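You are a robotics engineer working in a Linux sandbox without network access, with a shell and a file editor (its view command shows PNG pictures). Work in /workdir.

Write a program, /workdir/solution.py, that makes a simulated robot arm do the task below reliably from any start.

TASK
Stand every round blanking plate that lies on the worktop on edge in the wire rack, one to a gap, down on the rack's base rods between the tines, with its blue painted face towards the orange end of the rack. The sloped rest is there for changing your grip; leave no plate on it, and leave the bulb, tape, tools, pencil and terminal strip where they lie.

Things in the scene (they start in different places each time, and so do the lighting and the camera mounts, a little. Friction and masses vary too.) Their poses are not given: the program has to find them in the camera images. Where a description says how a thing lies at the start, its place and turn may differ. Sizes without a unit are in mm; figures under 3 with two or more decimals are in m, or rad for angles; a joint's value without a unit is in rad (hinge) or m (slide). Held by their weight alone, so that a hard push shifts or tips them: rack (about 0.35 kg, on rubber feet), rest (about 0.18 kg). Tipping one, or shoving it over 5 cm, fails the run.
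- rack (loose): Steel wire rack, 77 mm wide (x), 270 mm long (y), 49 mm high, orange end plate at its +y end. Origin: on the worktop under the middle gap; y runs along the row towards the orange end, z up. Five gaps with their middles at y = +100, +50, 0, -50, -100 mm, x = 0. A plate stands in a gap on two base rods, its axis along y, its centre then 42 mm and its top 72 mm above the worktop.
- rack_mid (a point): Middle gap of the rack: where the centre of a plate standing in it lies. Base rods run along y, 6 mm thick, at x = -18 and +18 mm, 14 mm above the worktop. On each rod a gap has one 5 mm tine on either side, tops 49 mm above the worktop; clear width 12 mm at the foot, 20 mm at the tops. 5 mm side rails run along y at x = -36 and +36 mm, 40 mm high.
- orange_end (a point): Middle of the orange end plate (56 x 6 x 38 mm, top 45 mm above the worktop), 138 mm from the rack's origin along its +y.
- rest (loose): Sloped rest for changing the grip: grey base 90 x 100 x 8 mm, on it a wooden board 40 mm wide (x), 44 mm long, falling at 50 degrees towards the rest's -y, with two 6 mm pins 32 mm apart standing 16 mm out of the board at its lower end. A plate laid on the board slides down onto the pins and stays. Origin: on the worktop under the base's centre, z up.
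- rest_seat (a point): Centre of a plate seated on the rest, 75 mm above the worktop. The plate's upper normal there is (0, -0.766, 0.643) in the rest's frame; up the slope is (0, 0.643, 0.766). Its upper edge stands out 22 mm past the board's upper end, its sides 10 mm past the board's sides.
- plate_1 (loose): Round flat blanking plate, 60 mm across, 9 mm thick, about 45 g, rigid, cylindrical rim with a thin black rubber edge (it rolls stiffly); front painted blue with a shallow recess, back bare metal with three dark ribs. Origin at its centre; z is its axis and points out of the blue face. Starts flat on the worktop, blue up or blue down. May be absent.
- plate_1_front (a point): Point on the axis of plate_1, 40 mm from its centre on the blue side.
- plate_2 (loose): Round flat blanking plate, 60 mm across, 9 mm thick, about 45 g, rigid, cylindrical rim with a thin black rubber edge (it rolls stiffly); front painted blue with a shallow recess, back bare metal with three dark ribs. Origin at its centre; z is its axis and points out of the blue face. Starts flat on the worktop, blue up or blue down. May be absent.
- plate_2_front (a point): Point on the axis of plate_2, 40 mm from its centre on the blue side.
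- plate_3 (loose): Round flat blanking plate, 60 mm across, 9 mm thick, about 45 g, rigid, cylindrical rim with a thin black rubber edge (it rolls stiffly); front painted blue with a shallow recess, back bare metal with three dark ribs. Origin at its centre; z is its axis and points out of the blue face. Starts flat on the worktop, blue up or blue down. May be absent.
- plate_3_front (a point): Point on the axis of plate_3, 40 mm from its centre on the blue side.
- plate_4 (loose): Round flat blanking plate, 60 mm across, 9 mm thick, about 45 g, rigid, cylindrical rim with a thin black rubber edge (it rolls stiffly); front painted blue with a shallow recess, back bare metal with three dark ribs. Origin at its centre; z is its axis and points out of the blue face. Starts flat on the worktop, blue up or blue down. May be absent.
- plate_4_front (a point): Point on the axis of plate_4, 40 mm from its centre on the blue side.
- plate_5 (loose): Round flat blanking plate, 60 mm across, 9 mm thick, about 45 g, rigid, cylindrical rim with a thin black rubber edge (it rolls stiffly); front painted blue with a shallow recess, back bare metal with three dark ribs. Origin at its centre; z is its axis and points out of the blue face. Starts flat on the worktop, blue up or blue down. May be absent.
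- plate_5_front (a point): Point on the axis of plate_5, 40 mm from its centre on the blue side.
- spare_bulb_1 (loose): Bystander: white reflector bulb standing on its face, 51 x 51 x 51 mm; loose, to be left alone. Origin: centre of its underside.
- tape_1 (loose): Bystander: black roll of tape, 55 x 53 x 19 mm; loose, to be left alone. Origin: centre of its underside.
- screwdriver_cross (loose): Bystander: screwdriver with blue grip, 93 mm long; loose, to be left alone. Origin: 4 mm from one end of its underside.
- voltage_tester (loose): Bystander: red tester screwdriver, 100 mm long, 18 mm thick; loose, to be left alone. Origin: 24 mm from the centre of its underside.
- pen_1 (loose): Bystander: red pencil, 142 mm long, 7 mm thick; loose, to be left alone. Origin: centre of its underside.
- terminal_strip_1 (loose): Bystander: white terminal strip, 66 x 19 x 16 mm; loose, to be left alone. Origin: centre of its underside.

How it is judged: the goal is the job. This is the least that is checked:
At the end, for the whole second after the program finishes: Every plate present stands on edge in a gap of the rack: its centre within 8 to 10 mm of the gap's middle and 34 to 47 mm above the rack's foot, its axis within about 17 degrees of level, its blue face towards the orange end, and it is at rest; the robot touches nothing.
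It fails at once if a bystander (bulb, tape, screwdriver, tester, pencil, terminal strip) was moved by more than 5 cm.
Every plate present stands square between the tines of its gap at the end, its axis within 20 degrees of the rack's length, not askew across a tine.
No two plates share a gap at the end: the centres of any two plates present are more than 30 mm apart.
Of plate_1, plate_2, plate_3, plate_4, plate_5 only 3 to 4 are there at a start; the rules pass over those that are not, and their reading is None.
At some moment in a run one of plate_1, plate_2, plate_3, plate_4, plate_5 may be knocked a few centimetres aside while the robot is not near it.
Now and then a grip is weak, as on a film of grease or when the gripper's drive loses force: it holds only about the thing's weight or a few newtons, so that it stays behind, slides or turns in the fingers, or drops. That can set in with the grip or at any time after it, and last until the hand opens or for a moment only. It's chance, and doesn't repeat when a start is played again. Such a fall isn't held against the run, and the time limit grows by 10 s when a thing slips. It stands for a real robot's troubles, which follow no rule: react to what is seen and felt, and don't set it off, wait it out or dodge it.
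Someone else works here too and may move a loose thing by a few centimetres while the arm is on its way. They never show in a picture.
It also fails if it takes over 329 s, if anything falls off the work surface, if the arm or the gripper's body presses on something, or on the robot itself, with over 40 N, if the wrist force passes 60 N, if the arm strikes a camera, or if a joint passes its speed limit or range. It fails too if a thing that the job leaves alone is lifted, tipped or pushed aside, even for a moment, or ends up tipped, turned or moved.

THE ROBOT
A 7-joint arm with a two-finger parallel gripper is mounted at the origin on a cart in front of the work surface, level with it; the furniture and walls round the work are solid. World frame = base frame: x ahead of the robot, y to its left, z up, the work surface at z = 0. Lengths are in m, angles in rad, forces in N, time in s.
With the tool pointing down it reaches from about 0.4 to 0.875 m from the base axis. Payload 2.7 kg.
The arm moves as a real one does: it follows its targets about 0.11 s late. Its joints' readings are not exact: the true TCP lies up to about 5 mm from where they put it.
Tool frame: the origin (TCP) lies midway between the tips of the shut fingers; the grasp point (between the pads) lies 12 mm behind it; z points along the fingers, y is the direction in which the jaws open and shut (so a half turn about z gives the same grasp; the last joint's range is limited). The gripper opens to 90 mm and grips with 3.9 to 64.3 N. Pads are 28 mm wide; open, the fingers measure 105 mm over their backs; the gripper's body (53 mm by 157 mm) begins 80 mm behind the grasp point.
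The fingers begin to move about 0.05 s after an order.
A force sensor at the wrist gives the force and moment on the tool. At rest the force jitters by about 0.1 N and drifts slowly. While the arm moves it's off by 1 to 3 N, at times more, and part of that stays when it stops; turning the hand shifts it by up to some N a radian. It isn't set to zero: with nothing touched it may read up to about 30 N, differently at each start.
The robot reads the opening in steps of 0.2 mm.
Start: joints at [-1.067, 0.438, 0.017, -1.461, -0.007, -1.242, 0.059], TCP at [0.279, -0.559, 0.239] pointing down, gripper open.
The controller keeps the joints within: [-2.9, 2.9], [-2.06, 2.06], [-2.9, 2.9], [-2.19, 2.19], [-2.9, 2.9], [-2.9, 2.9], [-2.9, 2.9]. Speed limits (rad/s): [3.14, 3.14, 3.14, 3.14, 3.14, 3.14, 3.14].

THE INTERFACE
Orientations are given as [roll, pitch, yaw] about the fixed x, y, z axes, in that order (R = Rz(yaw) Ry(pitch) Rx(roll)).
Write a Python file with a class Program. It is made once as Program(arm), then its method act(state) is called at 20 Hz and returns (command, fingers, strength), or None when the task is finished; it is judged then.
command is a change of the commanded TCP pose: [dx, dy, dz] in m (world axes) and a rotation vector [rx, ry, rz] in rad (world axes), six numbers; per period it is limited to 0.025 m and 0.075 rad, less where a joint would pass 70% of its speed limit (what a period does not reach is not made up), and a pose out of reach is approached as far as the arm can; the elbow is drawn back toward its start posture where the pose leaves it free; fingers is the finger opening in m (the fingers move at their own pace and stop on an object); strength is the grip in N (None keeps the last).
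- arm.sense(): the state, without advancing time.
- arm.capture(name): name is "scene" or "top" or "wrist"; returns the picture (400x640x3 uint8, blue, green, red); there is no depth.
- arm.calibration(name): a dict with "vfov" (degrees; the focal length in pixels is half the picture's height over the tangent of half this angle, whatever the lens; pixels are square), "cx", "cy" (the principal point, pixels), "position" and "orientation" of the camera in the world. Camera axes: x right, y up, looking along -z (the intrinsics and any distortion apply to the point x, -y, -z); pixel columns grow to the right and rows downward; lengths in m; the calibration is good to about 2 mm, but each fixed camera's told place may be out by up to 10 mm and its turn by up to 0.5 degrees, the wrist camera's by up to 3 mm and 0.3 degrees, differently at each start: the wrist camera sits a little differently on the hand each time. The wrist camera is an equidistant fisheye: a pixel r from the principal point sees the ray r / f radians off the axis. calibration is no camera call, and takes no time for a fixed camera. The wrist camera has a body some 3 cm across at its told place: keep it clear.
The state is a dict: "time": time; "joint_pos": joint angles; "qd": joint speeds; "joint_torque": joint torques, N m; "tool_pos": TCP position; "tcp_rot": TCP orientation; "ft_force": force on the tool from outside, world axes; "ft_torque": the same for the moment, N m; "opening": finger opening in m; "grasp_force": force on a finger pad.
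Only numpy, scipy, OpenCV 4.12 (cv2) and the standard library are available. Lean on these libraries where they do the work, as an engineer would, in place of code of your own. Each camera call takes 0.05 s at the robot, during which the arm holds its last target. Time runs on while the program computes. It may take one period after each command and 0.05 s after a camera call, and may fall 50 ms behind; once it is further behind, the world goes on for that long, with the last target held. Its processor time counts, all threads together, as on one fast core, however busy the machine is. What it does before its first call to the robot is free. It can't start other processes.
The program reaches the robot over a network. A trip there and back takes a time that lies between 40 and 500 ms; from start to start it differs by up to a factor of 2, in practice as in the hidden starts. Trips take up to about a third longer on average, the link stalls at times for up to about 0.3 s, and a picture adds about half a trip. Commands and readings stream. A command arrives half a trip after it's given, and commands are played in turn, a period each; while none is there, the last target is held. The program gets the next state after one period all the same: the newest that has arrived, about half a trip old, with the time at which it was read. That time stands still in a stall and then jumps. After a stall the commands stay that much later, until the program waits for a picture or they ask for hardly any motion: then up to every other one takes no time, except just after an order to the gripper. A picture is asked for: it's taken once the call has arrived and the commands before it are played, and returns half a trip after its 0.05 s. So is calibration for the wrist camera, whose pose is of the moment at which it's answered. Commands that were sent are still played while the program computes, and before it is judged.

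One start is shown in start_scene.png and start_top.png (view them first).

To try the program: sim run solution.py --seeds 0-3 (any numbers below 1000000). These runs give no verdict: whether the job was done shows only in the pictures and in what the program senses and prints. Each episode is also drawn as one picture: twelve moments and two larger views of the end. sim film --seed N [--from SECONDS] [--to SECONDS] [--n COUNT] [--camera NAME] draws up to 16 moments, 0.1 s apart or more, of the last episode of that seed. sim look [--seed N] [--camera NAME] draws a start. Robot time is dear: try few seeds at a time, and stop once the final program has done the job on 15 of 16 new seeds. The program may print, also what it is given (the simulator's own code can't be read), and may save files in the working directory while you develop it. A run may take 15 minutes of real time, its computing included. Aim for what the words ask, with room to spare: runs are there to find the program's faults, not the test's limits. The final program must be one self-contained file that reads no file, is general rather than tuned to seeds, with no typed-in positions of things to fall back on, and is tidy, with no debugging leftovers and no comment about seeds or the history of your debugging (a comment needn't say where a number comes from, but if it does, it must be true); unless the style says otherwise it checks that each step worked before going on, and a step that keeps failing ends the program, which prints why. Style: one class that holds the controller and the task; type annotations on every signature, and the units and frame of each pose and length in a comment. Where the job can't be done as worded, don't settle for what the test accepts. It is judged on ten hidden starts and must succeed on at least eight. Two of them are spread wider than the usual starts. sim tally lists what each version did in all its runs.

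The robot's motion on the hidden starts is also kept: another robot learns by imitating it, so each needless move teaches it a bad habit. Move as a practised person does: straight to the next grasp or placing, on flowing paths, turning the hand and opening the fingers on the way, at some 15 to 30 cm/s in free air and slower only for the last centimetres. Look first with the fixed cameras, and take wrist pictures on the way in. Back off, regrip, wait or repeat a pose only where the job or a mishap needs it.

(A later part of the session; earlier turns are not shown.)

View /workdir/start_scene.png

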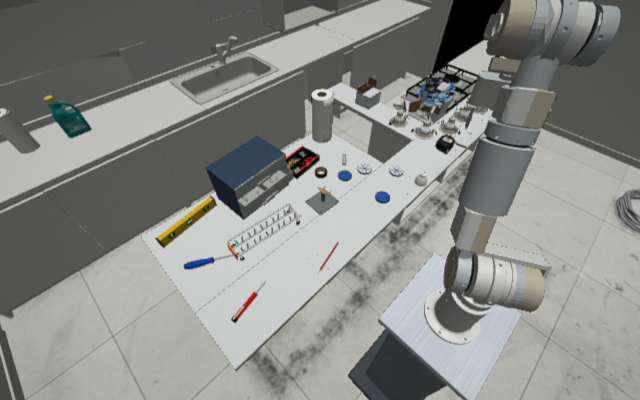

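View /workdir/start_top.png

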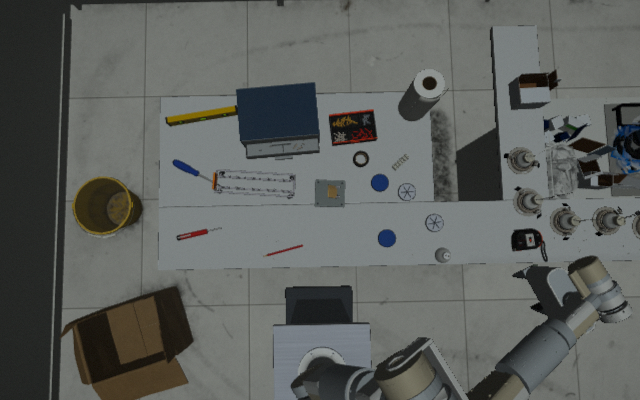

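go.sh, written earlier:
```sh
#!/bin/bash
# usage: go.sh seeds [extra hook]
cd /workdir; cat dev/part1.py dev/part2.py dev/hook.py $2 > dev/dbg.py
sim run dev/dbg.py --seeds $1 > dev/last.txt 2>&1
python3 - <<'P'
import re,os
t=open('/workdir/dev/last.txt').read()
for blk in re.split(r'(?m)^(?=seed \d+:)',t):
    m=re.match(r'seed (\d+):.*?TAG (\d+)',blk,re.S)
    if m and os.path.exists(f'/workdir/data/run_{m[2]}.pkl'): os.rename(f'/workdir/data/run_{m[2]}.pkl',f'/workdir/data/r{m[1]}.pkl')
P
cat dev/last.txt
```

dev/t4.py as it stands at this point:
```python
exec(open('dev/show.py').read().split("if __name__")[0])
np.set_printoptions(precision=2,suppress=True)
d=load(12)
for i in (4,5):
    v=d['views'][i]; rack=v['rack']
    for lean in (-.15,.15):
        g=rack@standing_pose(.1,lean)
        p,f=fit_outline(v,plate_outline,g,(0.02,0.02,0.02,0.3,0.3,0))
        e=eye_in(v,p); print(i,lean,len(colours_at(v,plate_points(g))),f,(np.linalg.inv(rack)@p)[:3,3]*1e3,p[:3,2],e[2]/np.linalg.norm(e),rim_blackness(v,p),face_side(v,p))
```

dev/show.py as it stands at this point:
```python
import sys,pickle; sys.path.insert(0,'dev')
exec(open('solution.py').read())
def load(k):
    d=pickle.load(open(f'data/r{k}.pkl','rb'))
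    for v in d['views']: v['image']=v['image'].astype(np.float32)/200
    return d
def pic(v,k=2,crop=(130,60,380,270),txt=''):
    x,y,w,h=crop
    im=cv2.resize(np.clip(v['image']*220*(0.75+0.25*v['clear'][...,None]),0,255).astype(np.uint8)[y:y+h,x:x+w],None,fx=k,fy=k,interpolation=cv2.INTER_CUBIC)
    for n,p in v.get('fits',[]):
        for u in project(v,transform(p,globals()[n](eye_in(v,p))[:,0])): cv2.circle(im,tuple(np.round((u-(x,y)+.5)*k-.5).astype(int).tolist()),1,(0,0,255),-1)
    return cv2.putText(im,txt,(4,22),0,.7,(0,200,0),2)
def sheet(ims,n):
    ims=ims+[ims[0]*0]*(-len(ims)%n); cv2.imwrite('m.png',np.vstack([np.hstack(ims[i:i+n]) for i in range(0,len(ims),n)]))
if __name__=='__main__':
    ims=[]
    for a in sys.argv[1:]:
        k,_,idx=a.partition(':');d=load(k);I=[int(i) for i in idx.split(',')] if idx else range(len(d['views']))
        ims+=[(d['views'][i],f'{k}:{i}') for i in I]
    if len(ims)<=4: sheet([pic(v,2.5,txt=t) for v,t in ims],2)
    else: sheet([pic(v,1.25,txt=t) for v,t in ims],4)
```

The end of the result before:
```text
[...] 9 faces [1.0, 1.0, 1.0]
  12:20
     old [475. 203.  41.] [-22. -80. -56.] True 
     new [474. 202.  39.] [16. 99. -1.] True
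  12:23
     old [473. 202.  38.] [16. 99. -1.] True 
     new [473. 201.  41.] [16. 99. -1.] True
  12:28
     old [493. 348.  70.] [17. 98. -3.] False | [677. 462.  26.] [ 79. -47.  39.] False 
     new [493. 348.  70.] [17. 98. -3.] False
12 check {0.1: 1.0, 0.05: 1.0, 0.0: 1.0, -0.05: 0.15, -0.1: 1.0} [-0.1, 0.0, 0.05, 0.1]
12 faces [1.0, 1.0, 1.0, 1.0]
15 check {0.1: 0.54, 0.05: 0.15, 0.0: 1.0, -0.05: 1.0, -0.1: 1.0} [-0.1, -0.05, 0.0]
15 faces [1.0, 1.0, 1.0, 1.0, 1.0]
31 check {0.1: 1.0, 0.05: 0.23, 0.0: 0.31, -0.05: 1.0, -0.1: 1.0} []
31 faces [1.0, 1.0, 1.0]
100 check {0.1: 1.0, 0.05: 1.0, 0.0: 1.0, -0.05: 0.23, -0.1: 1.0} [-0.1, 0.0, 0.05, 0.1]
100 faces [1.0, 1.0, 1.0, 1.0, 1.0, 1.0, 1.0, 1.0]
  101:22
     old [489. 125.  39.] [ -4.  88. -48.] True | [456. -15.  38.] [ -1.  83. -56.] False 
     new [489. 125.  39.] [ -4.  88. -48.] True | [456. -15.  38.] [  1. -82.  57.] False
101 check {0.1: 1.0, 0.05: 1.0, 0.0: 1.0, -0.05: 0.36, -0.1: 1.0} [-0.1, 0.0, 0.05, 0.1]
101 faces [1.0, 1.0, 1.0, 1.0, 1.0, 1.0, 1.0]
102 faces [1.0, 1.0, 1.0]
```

```bash
cd /workdir && cat > dev/t8.py <<'E'
exec(open('dev/show.py').read().split("if __name__")[0])
np.set_printoptions(precision=2,suppress=True)
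d=load(12)
for i in (5,8,11,20,35):
    v=d['views'][i]
    g=min(GAPS,key=lambda g:0 if g in() else -max(rim_blackness(v,v['rack']@standing_pose(g,l)) for l in(-.1,0,.1))*(g not in v['filled']))
    for l in(-.15,.15):
        p,f=fit_outline(v,plate_outline,v['rack']@standing_pose(g,l),(0.02,0.02,0.02,0.3,0.3,0))
        print(i,p[:3,2],round(f,2),rim_blackness(v,p),rim_colours(v,p).max(axis=1).mean().round(2))
E
python3 dev/t8.py; awk 'length>100{print FNR": "$0}' solution.py; sim run solution.py --seeds 104-107
```

```text
5 [ 0.19  0.76 -0.63] 0.91 0.0 0.23
5 [0.18 0.98 0.01] 0.91 1.0 0.07
8 [ 0.19  0.76 -0.62] 0.92 0.0 0.23
8 [0.18 0.98 0.01] 0.92 1.0 0.07
11 [ 0.19  0.76 -0.62] 0.94 0.0 0.23
11 [0.18 0.98 0.01] 0.92 1.0 0.07
20 [ 0.16  0.99 -0.01] 0.84 1.0 0.07
20 [0.19 0.87 0.46] 0.49 1.0 0.29
35 [ 0.16  0.99 -0.03] 0.98 1.0 0.07
35 [0.11 0.79 0.61] 0.75 1.0 0.29
seed 104: ran (65.33 s, 0.53 s of it while the program computed)
  peaks (forces smoothed over 0.04 s; joint_speed as a share of its limit): {'wrist_N': 15.6, 'joint_speed': 0.43}; upsets: ['plate_2 knocked at 34.1 s']
  printed:
    4 plates stand in the rack.
seed 105: ran (72.21 s, 0.6 s of it while the program computed)
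  peaks (forces smoothed over 0.04 s; joint_speed as a share of its limit): {'wrist_N': 16.2, 'joint_speed': 0.59}; upsets: ['rack was moved 29 mm at 14.6 s', 'plate_3 knocked at 33.2 s']
  printed:
    4 plates stand in the rack.
seed 106: ran (51.77 s, 0.43 s of it while the program computed)
  peaks (forces smoothed over 0.04 s; joint_speed as a share of its limit): {'wrist_N': 6.59, 'joint_speed': 0.57}
  printed:
    3 plates stand in the rack.
seed 107: ran (58.96 s, 0.48 s of it while the program computed)
  peaks (forces smoothed over 0.04 s; joint_speed as a share of its limit): {'wrist_N': 9.87, 'joint_speed': 0.5}
  printed:
    13.8 s: a plate is not where it should be.
    3 plates stand in the rack.
seed 104 drawn, picture: /workdir/pics/film_68_104.png
seed 105 drawn, picture: /workdir/pics/film_68_105.png
seed 106 drawn, picture: /workdir/pics/film_68_106.png
seed 107 drawn, picture: /workdir/pics/film_68_107.png
4 run
```

```bash
cd /workdir && cat > dev/ends.py <<'E'
import sys,cv2,glob,os,numpy as np
rows=[]
for k in sys.argv[1:]:
    f=max(glob.glob(f'pics/film_*_{k}.png'),key=os.path.getmtime); a=cv2.imread(f)
    w=cv2.resize(a[675+130:675+330,140:460],None,fx=2,fy=2,interpolation=cv2.INTER_CUBIC)
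    t=cv2.resize(a[675+100:675+330,690:1090],(696,400),interpolation=cv2.INTER_CUBIC)
    s=cv2.resize(a[50:200,50:240],(506,400),interpolation=cv2.INTER_CUBIC)
    rows.append(cv2.putText(np.hstack([s,w,t]),k,(5,30),0,1,(0,0,255),2))
cv2.imwrite('m.png',np.vstack(rows))
E
python3 dev/ends.py 104 105 106 107
```

View /workdir/m.png

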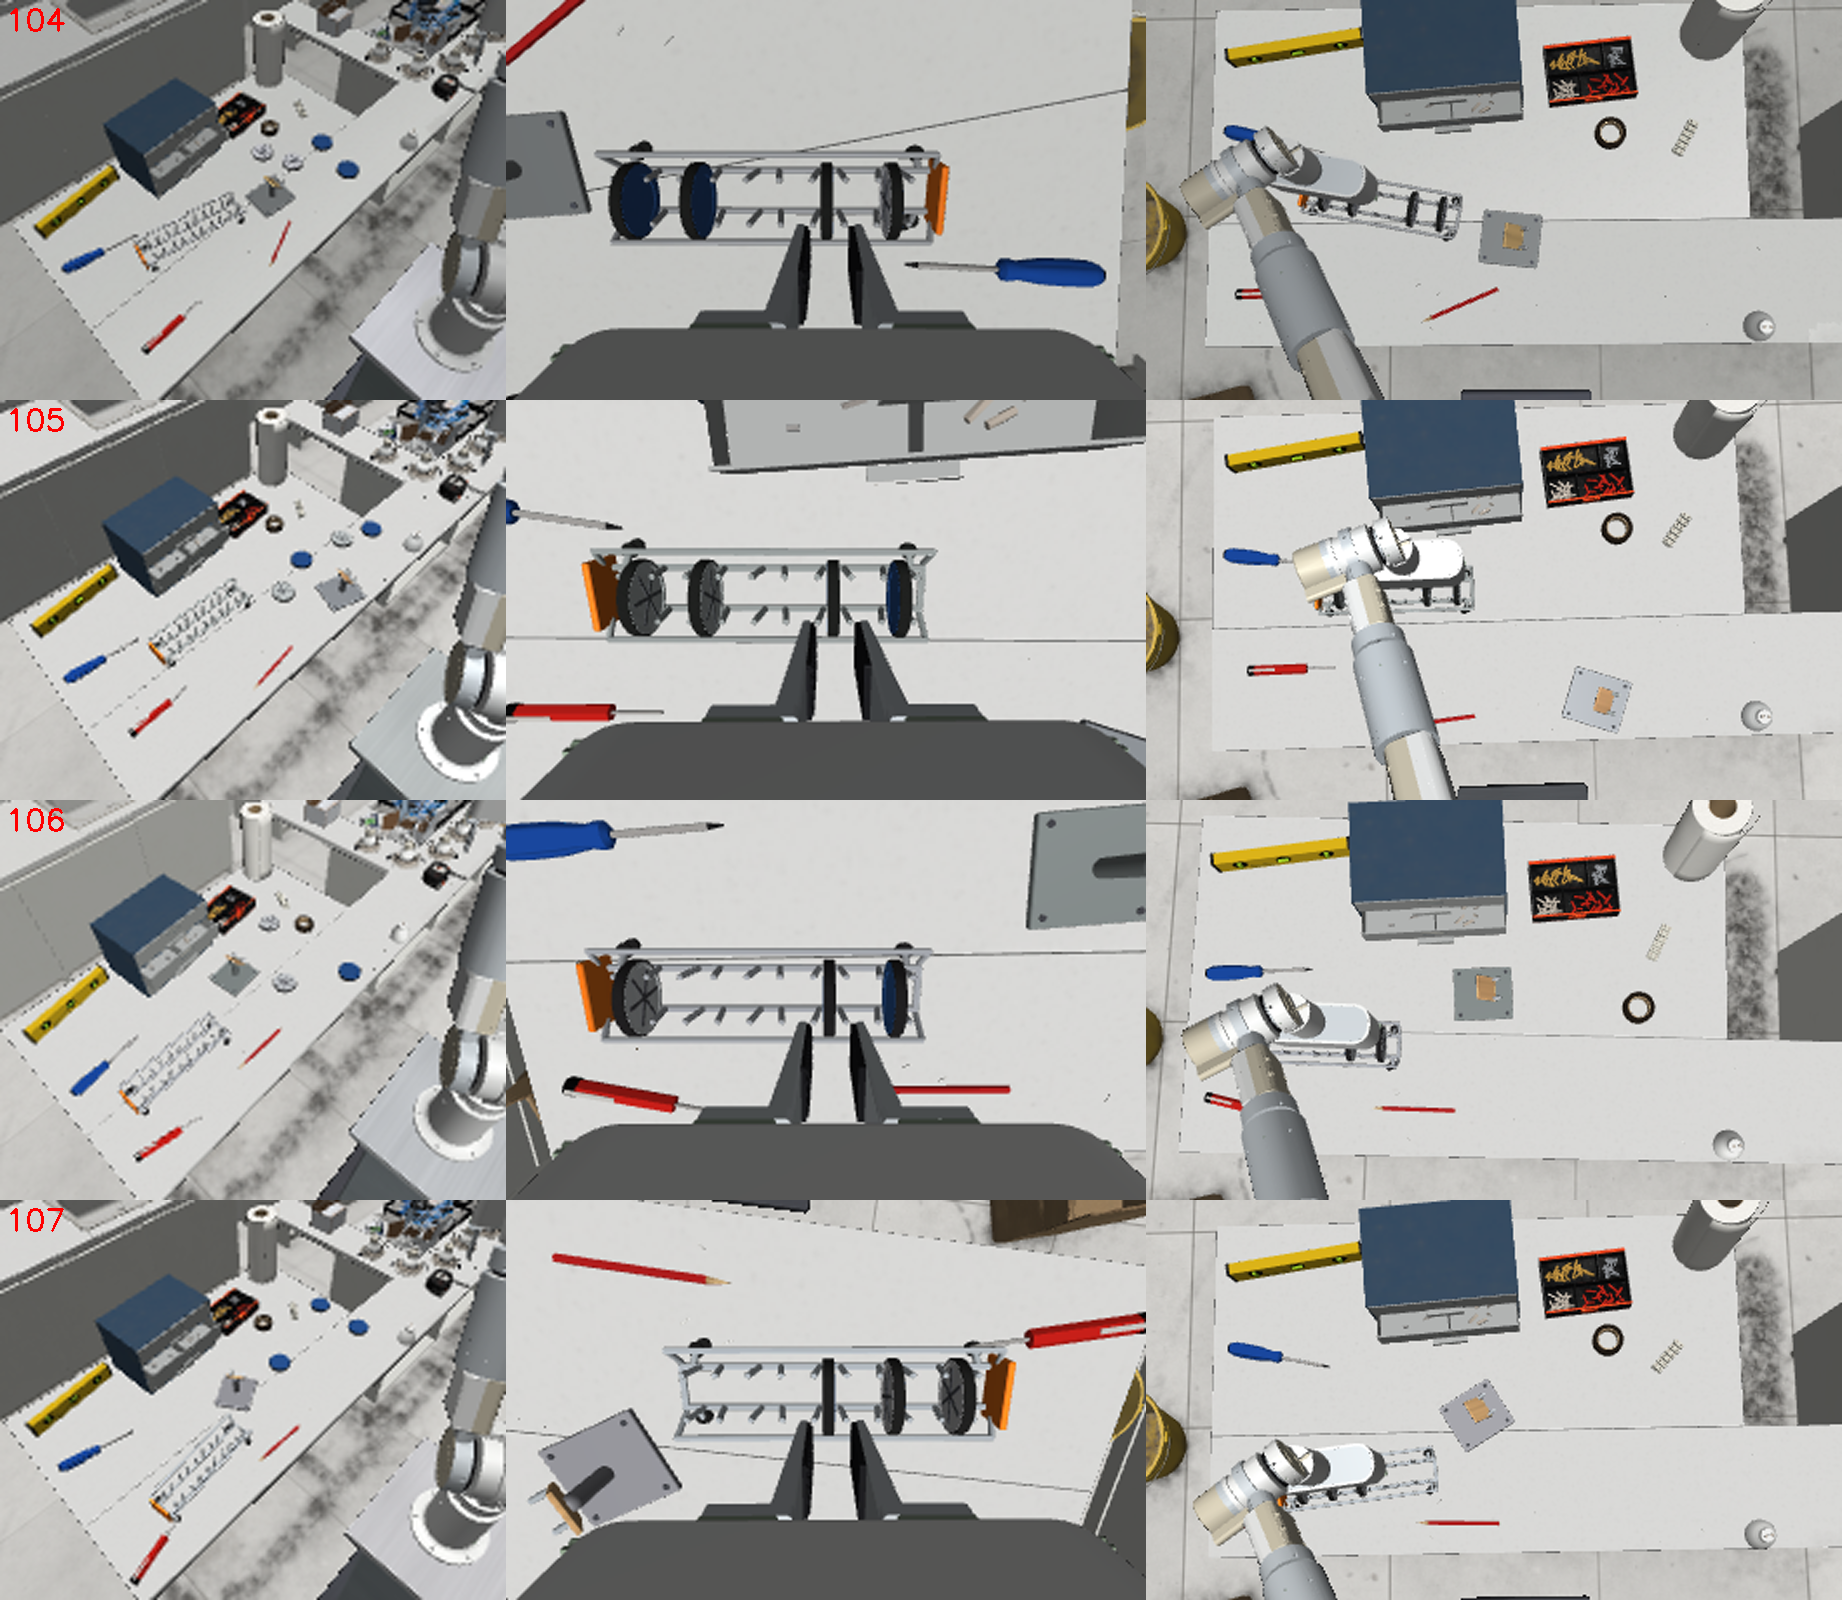

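```bash
cd /workdir && sim run solution.py --seeds 108-111 | grep -v drawn; python3 dev/ends.py 108 109 110 111
```

View /workdir/m.png

```text
seed 108: ran (71.66 s, 0.36 s of it while the program computed)
  peaks (forces smoothed over 0.04 s; joint_speed as a share of its limit): {'wrist_N': 7.27, 'joint_speed': 0.41}; upsets: ['plate_1 was moved 27 mm at 6.1 s', 'plate_2 knocked at 57.6 s']
  printed:
    4 plates stand in the rack.
seed 109: ran (67.96 s, 0.32 s of it while the program computed)
  peaks (forces smoothed over 0.04 s; joint_speed as a share of its limit): {'wrist_N': 16.32, 'joint_speed': 0.41}
  printed:
    4 plates stand in the rack.
seed 110: ran (102.42 s, 1.38 s of it while the program computed)
  peaks (forces smoothed over 0.04 s; joint_speed as a share of its limit): {'wrist_N': 14.27, 'joint_speed': 0.59}; upsets: ['plate_3 knocked at 55.1 s']
  printed:
    11.1 s: a plate is not where it should be.
    40.0 s: a plate is not where it should be.
    54.0 s: a plate is not where it should be.
    90.8 s: a plate is not where it should be.
    4 plates stand in the rack.
seed 111: ran (71.88 s, 0.84 s of it while the program computed)
  peaks (forces smoothed over 0.04 s; joint_speed as a share of its limit): {'wrist_N': 20.73, 'joint_speed': 0.48}; upsets: ['plate_1 knocked at 14.0 s']
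  printed:
    4 plates stand in the rack.
4 run
```

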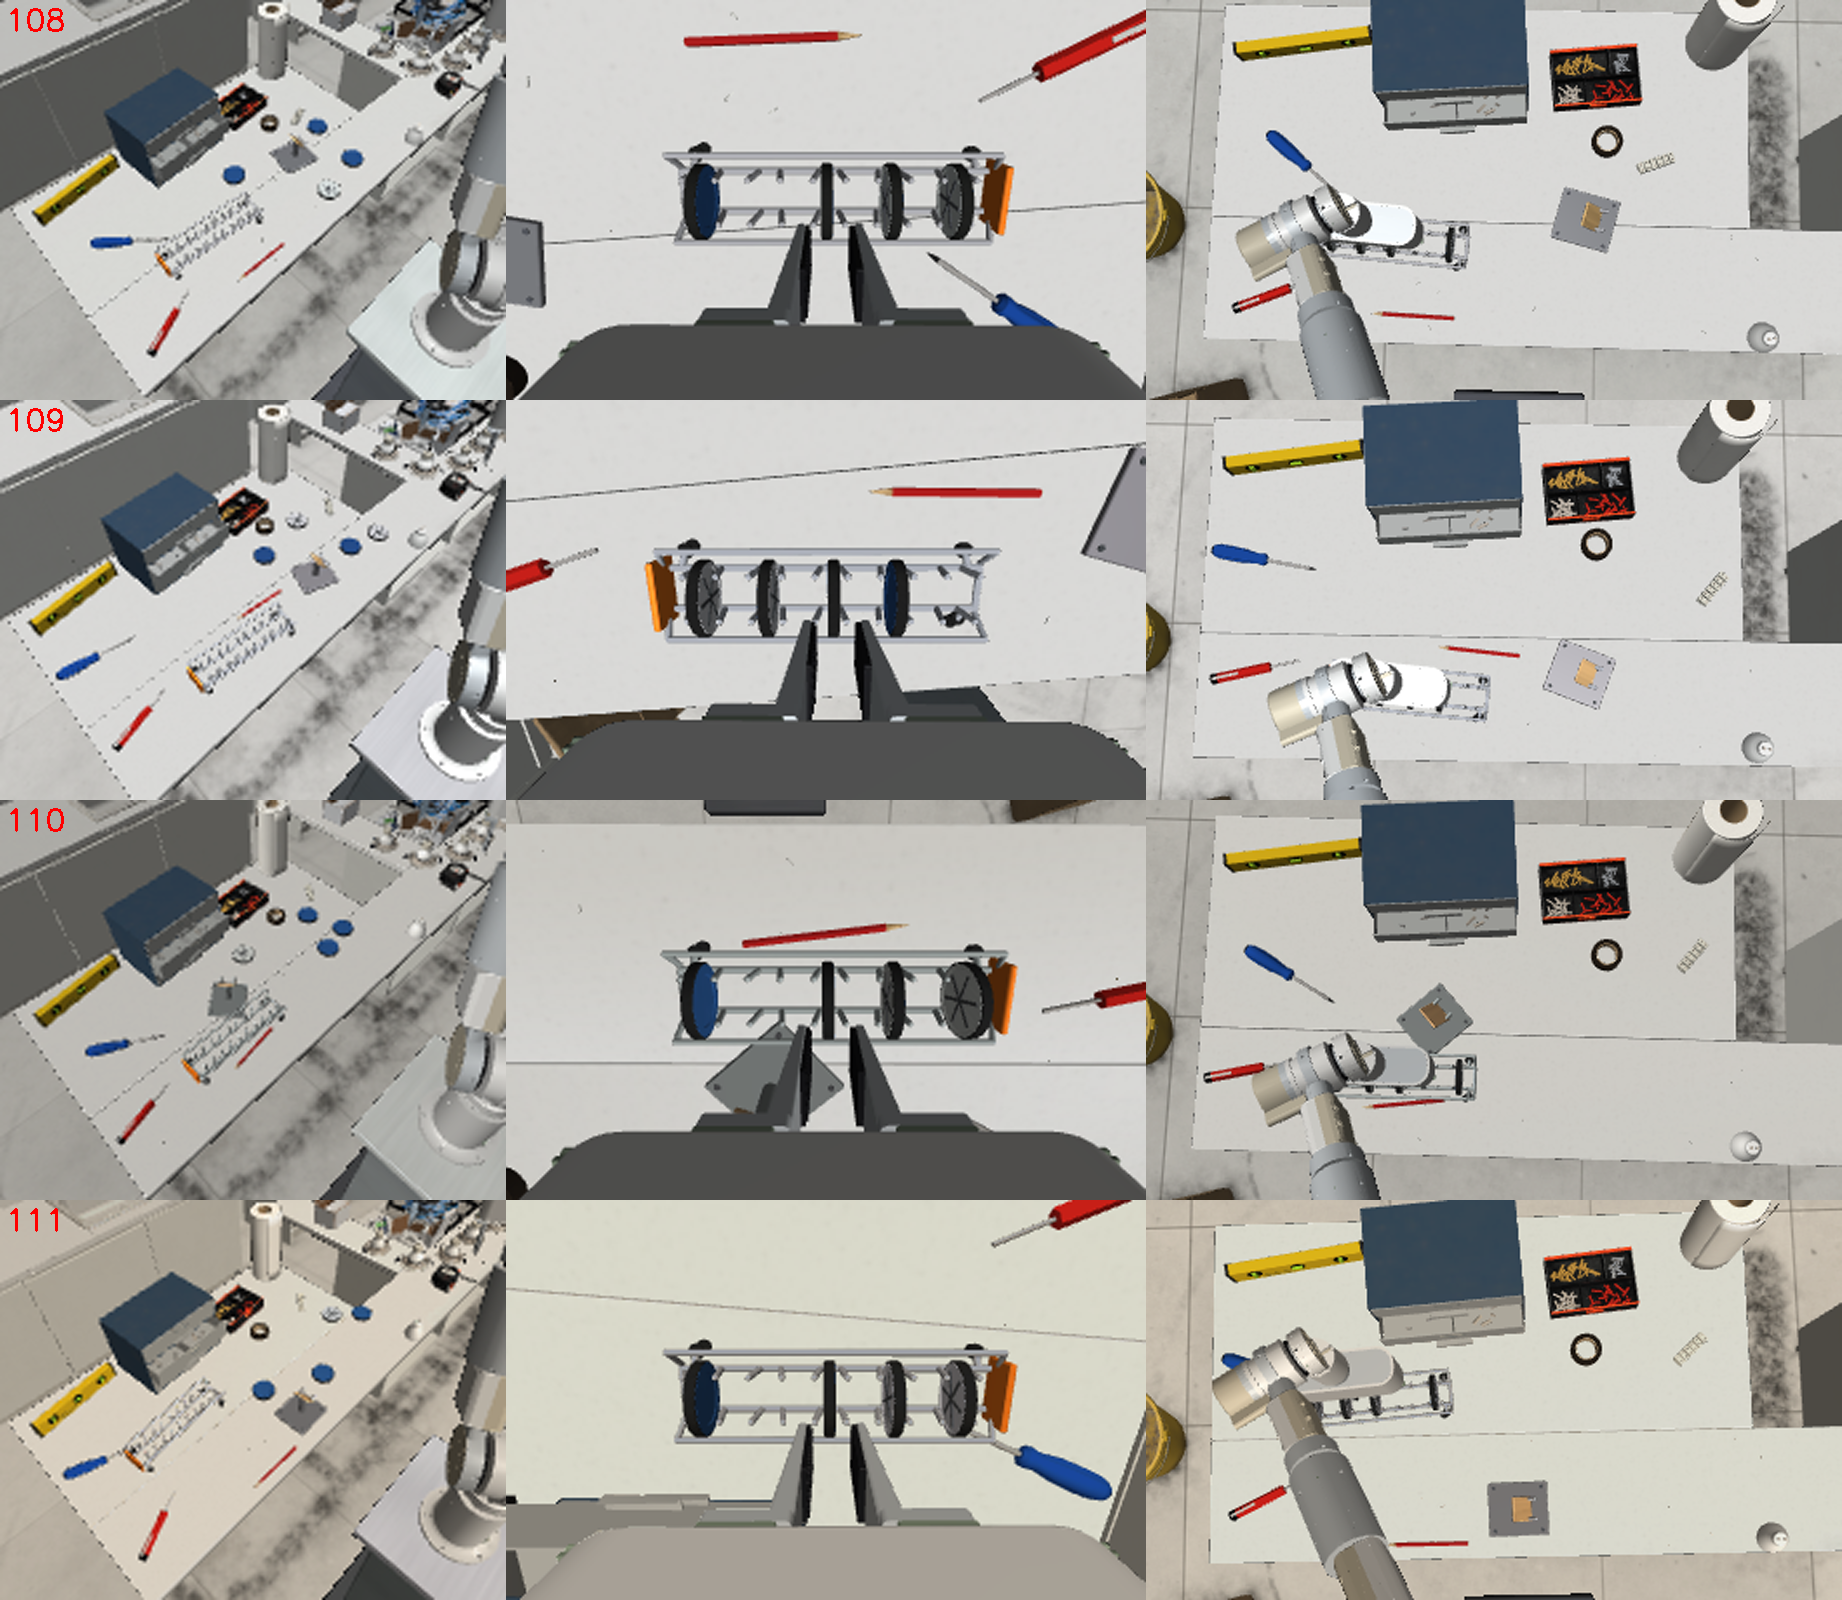

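```bash
cd /workdir && sim film --seed 110 --from 8 --to 23 --n 16 --camera wrist; dev/go.sh 110 dev/verb.py dev/stop.py
```

```text
picture: /workdir/pics/part_5_110.png
seed 110: ran (66.17 s, 0.69 s of it while the program computed)
  peaks (forces smoothed over 0.04 s; joint_speed as a share of its limit): {'wrist_N': 11.52, 'joint_speed': 0.54}; upsets: ['plate_3 knocked at 52.2 s']
  printed:
    TAG 34125
    3.10 take_by_rim look#0 q=[ -47   52    5 -179   -4  -84   71] 
          closed t=4.65 w=58.9 err [-1.4  0.7  0.2] dF [-0.4  0.2  1.4] held [ 1.2  0.  -1.3]
    7.22 lay_on_rest look#1 q=[ -36   67   35 -155   54 -132   67] 
          rest [571.4 127.6  -0.2] yaw 41.3 moved 3.0
          opened t=8.57 w=72.5 err [ 0.3 -1.9  0.7] dF [-0.1 -0.   0.6] held [ 1.2  0.  -1.3]
    11.12 take_by_faces look#2 q=[  72   47   -5 -202  -95  -88   68] 
          rest [570.7 127.8   1.7] yaw 41.3 moved 2.0
    11.1 s: a plate is not where it should be.
    12.38 search look#3 q=[  19   32   12 -189   -5  -93  -39] 
          stray [621.1  85.8  10.6] [ 13. -15.  98.] True
    14.56 take_by_rim look#4 q=[  24   62  -12 -159   13  -91   74] 
          closed t=16.11 w=58.1 err [ 0.1 -1.4 -0.8] dF [-0.5  0.9  3. ] held [-0.9  0.  -2.3]
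    17.77 lay_on_rest look#5 q=[ -22   71   19 -147   56 -141   67] 
          rest [571.7 127.9   0.2] yaw 41.3 moved 0.6
          opened t=19.12 w=72.0 err [-0.6  0.   0.7] dF [ 0.  -0.2  0. ] held [-0.9  0.  -2.3]
    21.73 take_by_faces look#6 q=[  76   48  -10 -201  -93  -86   66] 
          rest [570.6 128.5   2. ] yaw 41.1 moved 2.3
          closed t=23.18 w=9.0 err [ 0.4 -1.1  0.4] dF [-0.4  0.1 -0.1] held [ 0.4  0.  13.1]
          WEAK gf 18.2 w 9.0 t 23.38 stand_in_rack
    25.95 stand_in_rack look#7 q=[  33   37   34 -187  -15  -93 -240] 
          rack [471.5 182.1   0.5] yaw 0.1 moved 3.1
          opened t=27.35 w=17.2 err [-2.5 -1.4 -0.8] dF [-0.2  0.   1. ] held [ 0.4  0.  13.1]
    32.53 take_by_rim look#8 q=[  33   79  -48 -145   39 -101  203] 
          closed t=34.03 w=59.1 err [-0.7 -0.1  0.1] dF [-0.5 -0.1 -0.3] held [-0.5  0.  -1.4]
    36.25 lay_on_rest look#9 q=[ -33   69   37 -150   47 -137   75] 
          rest [570.6 128.5  -1. ] yaw 41.1 moved 1.7
          opened t=37.60 w=72.5 err [ 0.1 -0.3  0.3] dF [-0.6 -0.2  0.2] held [-0.6  0.  -1.4]
    40.02 take_by_faces look#10 q=[  70   47   -2 -202  -96  -89   69] 
          rest [570.4 128.1   1.8] yaw 41.0 moved 2.9
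          closed t=41.47 w=9.0 err [ 1.1  0.6 -0. ] dF [-0.7  0.  -0.5] held [-1.2  0.  13.4]
    43.34 stand_in_rack look#11 q=[  30   31   -7 -196    2  -87   21] 
          rack [471.6 182.5   1.2] yaw 0.2 moved 0.8
          opened t=44.79 w=17.7 err [-0.3  0.2  0.8] dF [-0.1 -0.5  0. ] held [-1.2  0.  13.4]
    46.95 take_by_rim look#12 q=[ -20   49  -12 -185    8  -80  -37] 
          closed t=48.50 w=59.1 err [ 0.3  0.9 -0. ] dF [-1.1  0.2  3.3] held [-0.3  0.  -1.5]
    50.87 lay_on_rest look#13 q=[ -18   71   14 -147   60 -142   66] 
          rest [571.4 128.4   0.1] yaw 41.0 moved 1.4
          opened t=52.22 w=72.5 err [-0.5 -0.1  0.5] dF [ 0.  -0.   0.6] held [-0.3  0.  -1.5]
    54.73 take_by_faces look#14 q=[  78   49  -11 -201  -92  -86   66] 
          rest [570.7 128.5   2.4] yaw 41.1 moved 2.4
          closed t=56.18 w=9.0 err [ 0.4 -1.2  0.2] dF [-0.3  0.5 -0.1] held [ 0.5  0.  12.9]
    58.95 stand_in_rack look#15 q=[  27   34   31 -191  -13  -91 -250] 
          rack [471.7 182.3   1.2] yaw 0.1 moved 0.2
          opened t=60.35 w=17.0 err [-2.4 -1.1 -0.4] dF [-0.2  0.   1.4] held [ 0.5  0.  12.9]
    63.24 take_by_rim look#16 q=[ -20   73  -19 -144   16  -99 -183] 
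          closed t=64.82 w=59.1 err [-0.5  0.1 -1.6] dF [-1.9  1.5 10.2] held [ 0.   0.  -3.1]
    Stopped at 64.8 s: dev stop.
seed 110 drawn, picture: /workdir/pics/film_73_110.png
1 run
```

View /workdir/pics/part_5_110.png

```bash
cd /workdir && sim film --seed 110 --from 8.2 --to 9.7 --n 16 --camera wrist; python3 - <<'E'
exec(open('dev/show.py').read().split("if __name__")[0])
np.set_printoptions(precision=1,suppress=True,linewidth=200)
d=load(110); L=d['log']; rest=d['views'][2]['rest']; seat=rest@SEAT
for t0 in (8.3,18.85,37.35):
  print()
  for st,stance,f in L:
    if t0<st['time']<t0+1.3:
        T=np.linalg.inv(seat)@euler_pose(st['tool_pos'],st['tcp_rot'])
        print(f"{st['time']:.2f} w{st['opening']*1e3:.0f} f{f*1e3:.0f}",T[:3,3]*1e3,np.degrees(Rotation.from_matrix(T[:3,:3]@(make_pose(turn=(0,0,-np.pi/2))@FLIP)[:3,:3].T).as_rotvec()),st['ft_force']-L[0][0]['ft_force'])
E
```

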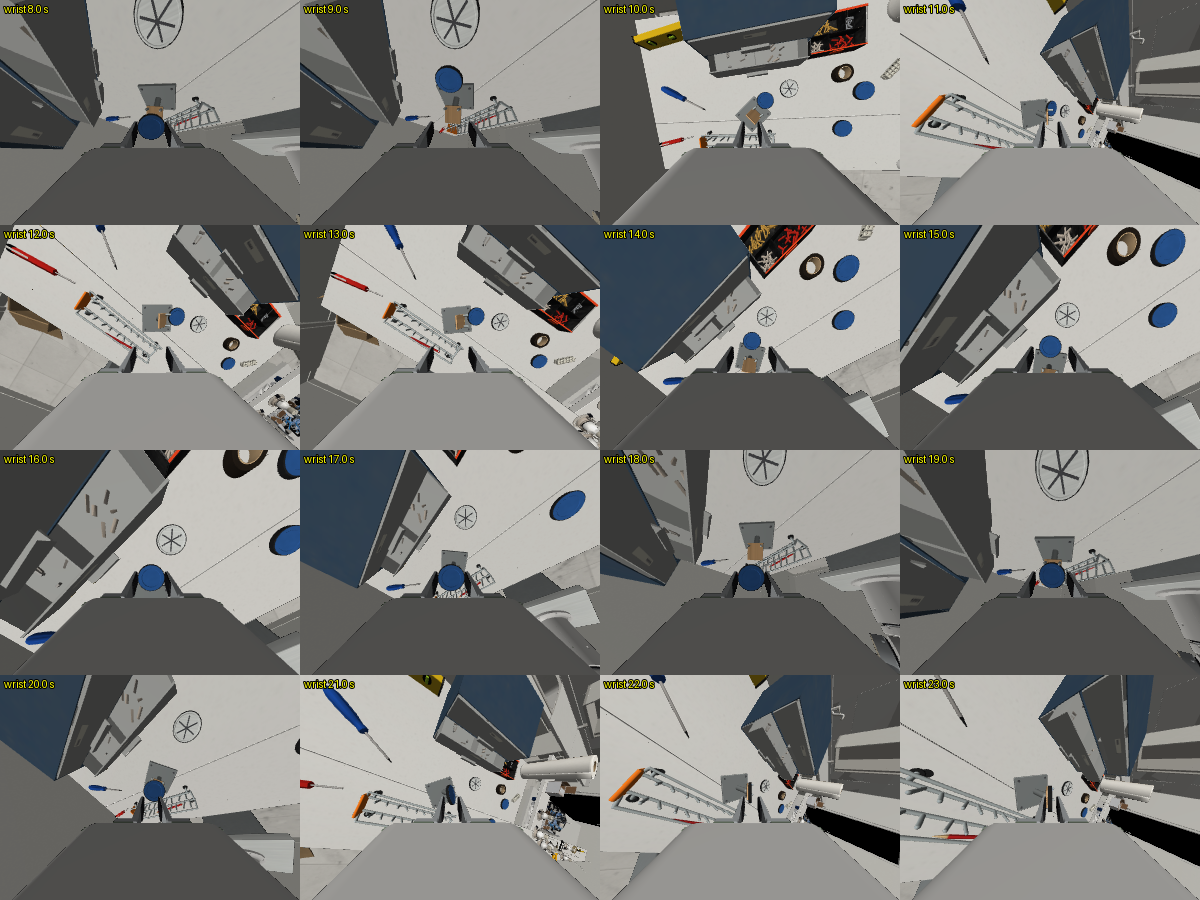

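```text
picture: /workdir/pics/part_6_110.png

8.32 w59 f76 [-0.6  3.3 10. ] [ -6.2 -18.1  -0.1] [ 0.3  0.6 -2.2]
8.37 w59 f76 [-0.6  3.2 10. ] [ -6.2 -18.1  -0.1] [ 0.1  0.6 -2.2]
8.42 w59 f76 [-0.6  3.1 10. ] [ -6.2 -18.1  -0.1] [ 0.1  0.7 -2.2]
8.47 w62 f76 [-0.6  3.1 10. ] [ -6.2 -18.1  -0.1] [-0.2  0.8 -1.6]
8.52 w67 f76 [-0.6  3.1 10.1] [ -6.2 -18.1  -0.1] [-0.2  0.6 -1.5]
8.57 w73 f76 [-0.6  3.1 10. ] [ -6.2 -18.1  -0.1] [-0.1  0.5 -1.4]
8.62 w75 f76 [-0.5  3.2  9.8] [ -6.2 -18.1  -0.1] [ 0.1  0.7 -1.6]
8.67 w76 f76 [-0.4  3.3  9.6] [ -6.2 -18.1  -0.1] [ 0.2  0.5 -1.3]
8.72 w76 f76 [-0.3  3.4  9.4] [ -6.2 -18.1  -0.1] [-0.1  0.6 -1.5]
8.77 w76 f76 [-0.2  3.4  9.3] [ -6.2 -18.   -0.1] [-0.1  0.8 -1.4]
8.82 w76 f76 [-0.3  3.3  9.4] [ -6.2 -18.   -0.1] [-0.2  0.5 -1.5]
8.87 w76 f76 [-0.6  3.3  9.4] [ -6.2 -18.   -0.1] [ 0.8  0.7 -2. ]
8.92 w76 f76 [-1.9  4.8  9.1] [ -5.9 -17.8  -0.2] [ 0.4  0.1 -2.4]
8.97 w76 f28 [-3.   7.  10.6] [ -5.6 -17.6  -0.2] [-0.6  1.7 -3.6]
9.02 w76 f28 [-3.5  9.1 15.6] [ -5.6 -17.7  -0.1] [-0.1  1.5 -2.9]
9.07 w76 f28 [-4.6 10.4 22.8] [ -6.2 -17.7   0.4] [-0.6 -0.8 -3.8]
9.12 w73 f28 [-6.6 12.6 30.6] [ -7.7 -17.5   1.8] [ 0.1  0.2 -2.3]
9.17 w68 f28 [-7.3 14.3 38.9] [-10.1 -17.3   3.8] [ 0.4 -0.9 -0.7]
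9.22 w62 f28 [-7.7 16.9 44.1] [-12.9 -16.8   6.1] [ 1.7  1.  -0.5]
9.27 w56 f28 [-8.  20.5 46.6] [-15.7 -16.1   8.7] [-0.  -0.5 -0.5]
9.32 w50 f28 [-8.  24.2 47.5] [-18.6 -15.1  11.3] [-0.1 -1.5 -0.3]
9.37 w44 f28 [-7.9 27.5 47.7] [-21.4 -14.   13.9] [-0.1  0.4  0.6]
9.42 w38 f28 [-7.7 30.5 47.6] [-24.2 -12.7  16.6] [0.9 1.8 0.2]
9.47 w32 f28 [-7.5 33.3 47.2] [-27.  -11.3  19.2] [ 1.6  1.7 -0.7]
9.52 w29 f28 [-7.2 36.1 46.7] [-29.7  -9.7  21.8] [ 0.9  2.5 -1.3]
9.57 w28 f28 [-7.  38.7 46.1] [-32.4  -8.1  24.3] [ 1.1  2.2 -0.5]

18.88 w58 f76 [0.3 2.3 6. ] [ -6.3 -12.    0. ] [ 0.2  0.3 -1.5]
18.93 w58 f76 [0.3 2.3 6. ] [ -6.3 -12.    0.1] [ 0.4 -0.  -1.6]
18.98 w58 f76 [0.4 2.2 5.9] [ -6.3 -12.    0.1] [ 0.3  0.1 -1.3]
19.02 w61 f76 [0.4 2.3 5.8] [ -6.3 -12.    0.1] [-0.   0.7 -1.5]
19.07 w66 f76 [0.5 2.4 5.6] [ -6.3 -12.    0.1] [ 0.1  0.9 -1.7]
19.12 w72 f76 [0.5 2.4 5.5] [ -6.2 -12.    0. ] [ 0.2  0.9 -1.8]
19.18 w74 f76 [0.5 2.4 5.4] [ -6.2 -12.    0. ] [-0.2  1.1 -1.9]
19.23 w75 f76 [0.4 2.3 5.4] [ -6.2 -12.    0. ] [-0.2  0.9 -2.1]
19.27 w76 f76 [0.4 2.3 5.4] [ -6.2 -12.    0. ] [ 0.   1.  -1.9]
19.29 w76 f76 [0.4 2.3 5.4] [ -6.2 -12.   -0. ] [-0.   1.  -1.8]
19.29 w76 f76 [0.4 2.3 5.4] [ -6.2 -12.   -0. ] [-0.   1.  -1.8]
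19.43 w76 f76 [-0.3  1.7  6.2] [ -6.2 -12.   -0.1] [ 0.1  1.1 -1.9]
19.48 w76 f28 [-1.   1.4  6.6] [ -6.2 -12.   -0.2] [ 0.4  1.4 -2.3]
19.52 w76 f28 [-2.7  2.2  7.3] [ -6.  -11.8  -0.3] [-0.7  1.6 -2.9]
19.57 w76 f28 [-4.2  3.3 10.2] [ -5.8 -11.7  -0.4] [-1.   1.8 -3.3]
19.62 w75 f28 [-5.1  4.4 16.1] [ -5.9 -11.7  -0.2] [-0.7  1.2 -3.2]
19.68 w72 f28 [-5.9  5.6 23.6] [ -6.8 -11.7   0.5] [ 0.7 -1.1 -4.1]
19.73 w67 f28 [-7.1  8.5 31.7] [ -8.4 -11.5   2.1] [-0.3  1.2 -1.3]
19.77 w61 f28 [-6.8 10.7 39.4] [-10.9 -11.3   4.3] [ 1.  -1.8 -1.6]
19.82 w55 f28 [-6.6 14.2 43.9] [-13.6 -10.8   6.8] [ 0.6  1.  -0.5]
19.88 w49 f28 [-6.4 18.4 45.8] [-16.3 -10.1   9.5] [ 0.3  2.2 -1.3]
19.93 w43 f28 [-6.  22.5 46.4] [-19.1  -9.2  12.2] [ 0.1  1.8 -0.7]
19.98 w37 f28 [-5.3 26.4 46.3] [-21.8  -8.1  15. ] [-0.4  2.7 -0.5]
20.02 w32 f28 [-4.3 30.3 45.5] [-24.5  -6.8  17.8] [2.1 1.1 0.7]
20.07 w29 f28 [-3.2 34.1 44.5] [-27.2  -5.5  20.6] [3.  2.2 1.2]
20.12 w28 f28 [-2.7 37.2 43.8] [-29.8  -4.   23.3] [ 1.7  2.6 -0.4]

37.40 w59 f76 [-0.3  1.7  5.1] [ -6.2 -12.1  -0.2] [ 0.2  0.9 -2. ]
37.45 w59 f76 [-0.1  1.9  5. ] [ -6.2 -12.1  -0.2] [-0.4  1.3 -1.7]
37.50 w62 f76 [0.1 2.  5. ] [ -6.1 -12.2  -0.2] [-0.   1.3 -1.6]
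37.55 w67 f76 [0.1 2.  4.9] [ -6.1 -12.2  -0.2] [-0.4  1.2 -1.7]
37.60 w73 f76 [0.1 2.  4.9] [ -6.1 -12.2  -0.2] [-0.5  1.  -1.7]
37.65 w75 f76 [0.1 2.  4.8] [ -6.1 -12.2  -0.2] [-0.3  1.  -1.9]
37.70 w76 f76 [0.1 2.  4.8] [ -6.1 -12.2  -0.2] [-0.3  0.9 -1.6]
37.75 w76 f76 [0.1 2.  4.8] [ -6.1 -12.2  -0.2] [-0.4  0.9 -1.5]
37.80 w76 f76 [0.  1.9 4.8] [ -6.1 -12.2  -0.2] [-0.1  0.9 -1.7]
37.85 w76 f76 [-0.1  1.7  4.9] [ -6.2 -12.2  -0.2] [-0.2  0.7 -1.4]
37.90 w76 f76 [-0.6  1.9  4.9] [ -6.1 -12.1  -0.3] [ 0.5  0.2 -1.3]
37.95 w76 f28 [-1.7  3.3  5.4] [ -5.9 -11.9  -0.2] [-0.1  0.6 -1.5]
38.00 w76 f28 [-2.1  5.   7.7] [ -5.6 -11.8  -0.3] [-0.   1.3 -3.4]
38.05 w76 f28 [-2.2  6.7 12.7] [ -5.6 -11.8  -0.2] [ 0.4  0.8 -3.2]
38.10 w73 f28 [-2.3  8.2 19.8] [ -6.2 -11.9   0.4] [-1.   0.7 -2.5]
38.15 w68 f28 [-4.  10.4 27.8] [ -7.7 -11.7   1.8] [ 1.1  2.  -0.6]
38.20 w62 f28 [-4.4 12.2 35.9] [-10.1 -11.6   3.9] [ 1.7  1.9 -1.4]
38.25 w56 f28 [-4.5 15.2 41.1] [-12.8 -11.2   6.3] [0.1 1.4 0.9]
38.30 w50 f28 [-4.7 19.  43.5] [-15.6 -10.5   8.9] [-0.4 -0.1 -0.3]
38.35 w44 f28 [-4.7 22.8 44.4] [-18.4  -9.6  11.6] [ 0.7  2.3 -1.2]
38.40 w38 f28 [-4.6 26.2 44.7] [-21.1  -8.6  14.3] [-0.5  1.4 -1.6]
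38.45 w32 f28 [-4.5 29.4 44.5] [-23.9  -7.4  17. ] [ 0.4  2.1 -1.6]
38.50 w29 f28 [-4.3 32.4 44.2] [-26.6  -6.   19.7] [ 0.4  2.1 -1.2]
38.55 w28 f28 [-4.2 35.2 43.8] [-29.3  -4.6  22.3] [-0.1  3.2  0.8]
38.60 w28 f28 [-4.  37.9 43.2] [-32.   -3.   24.9] [ 1.5  1.1 -0.2]
```

View /workdir/pics/part_6_110.png

```bash
cd /workdir && python3 dev/show.py 110:1,5,9,13; cp m.png m2.png
```

View /workdir/m2.png

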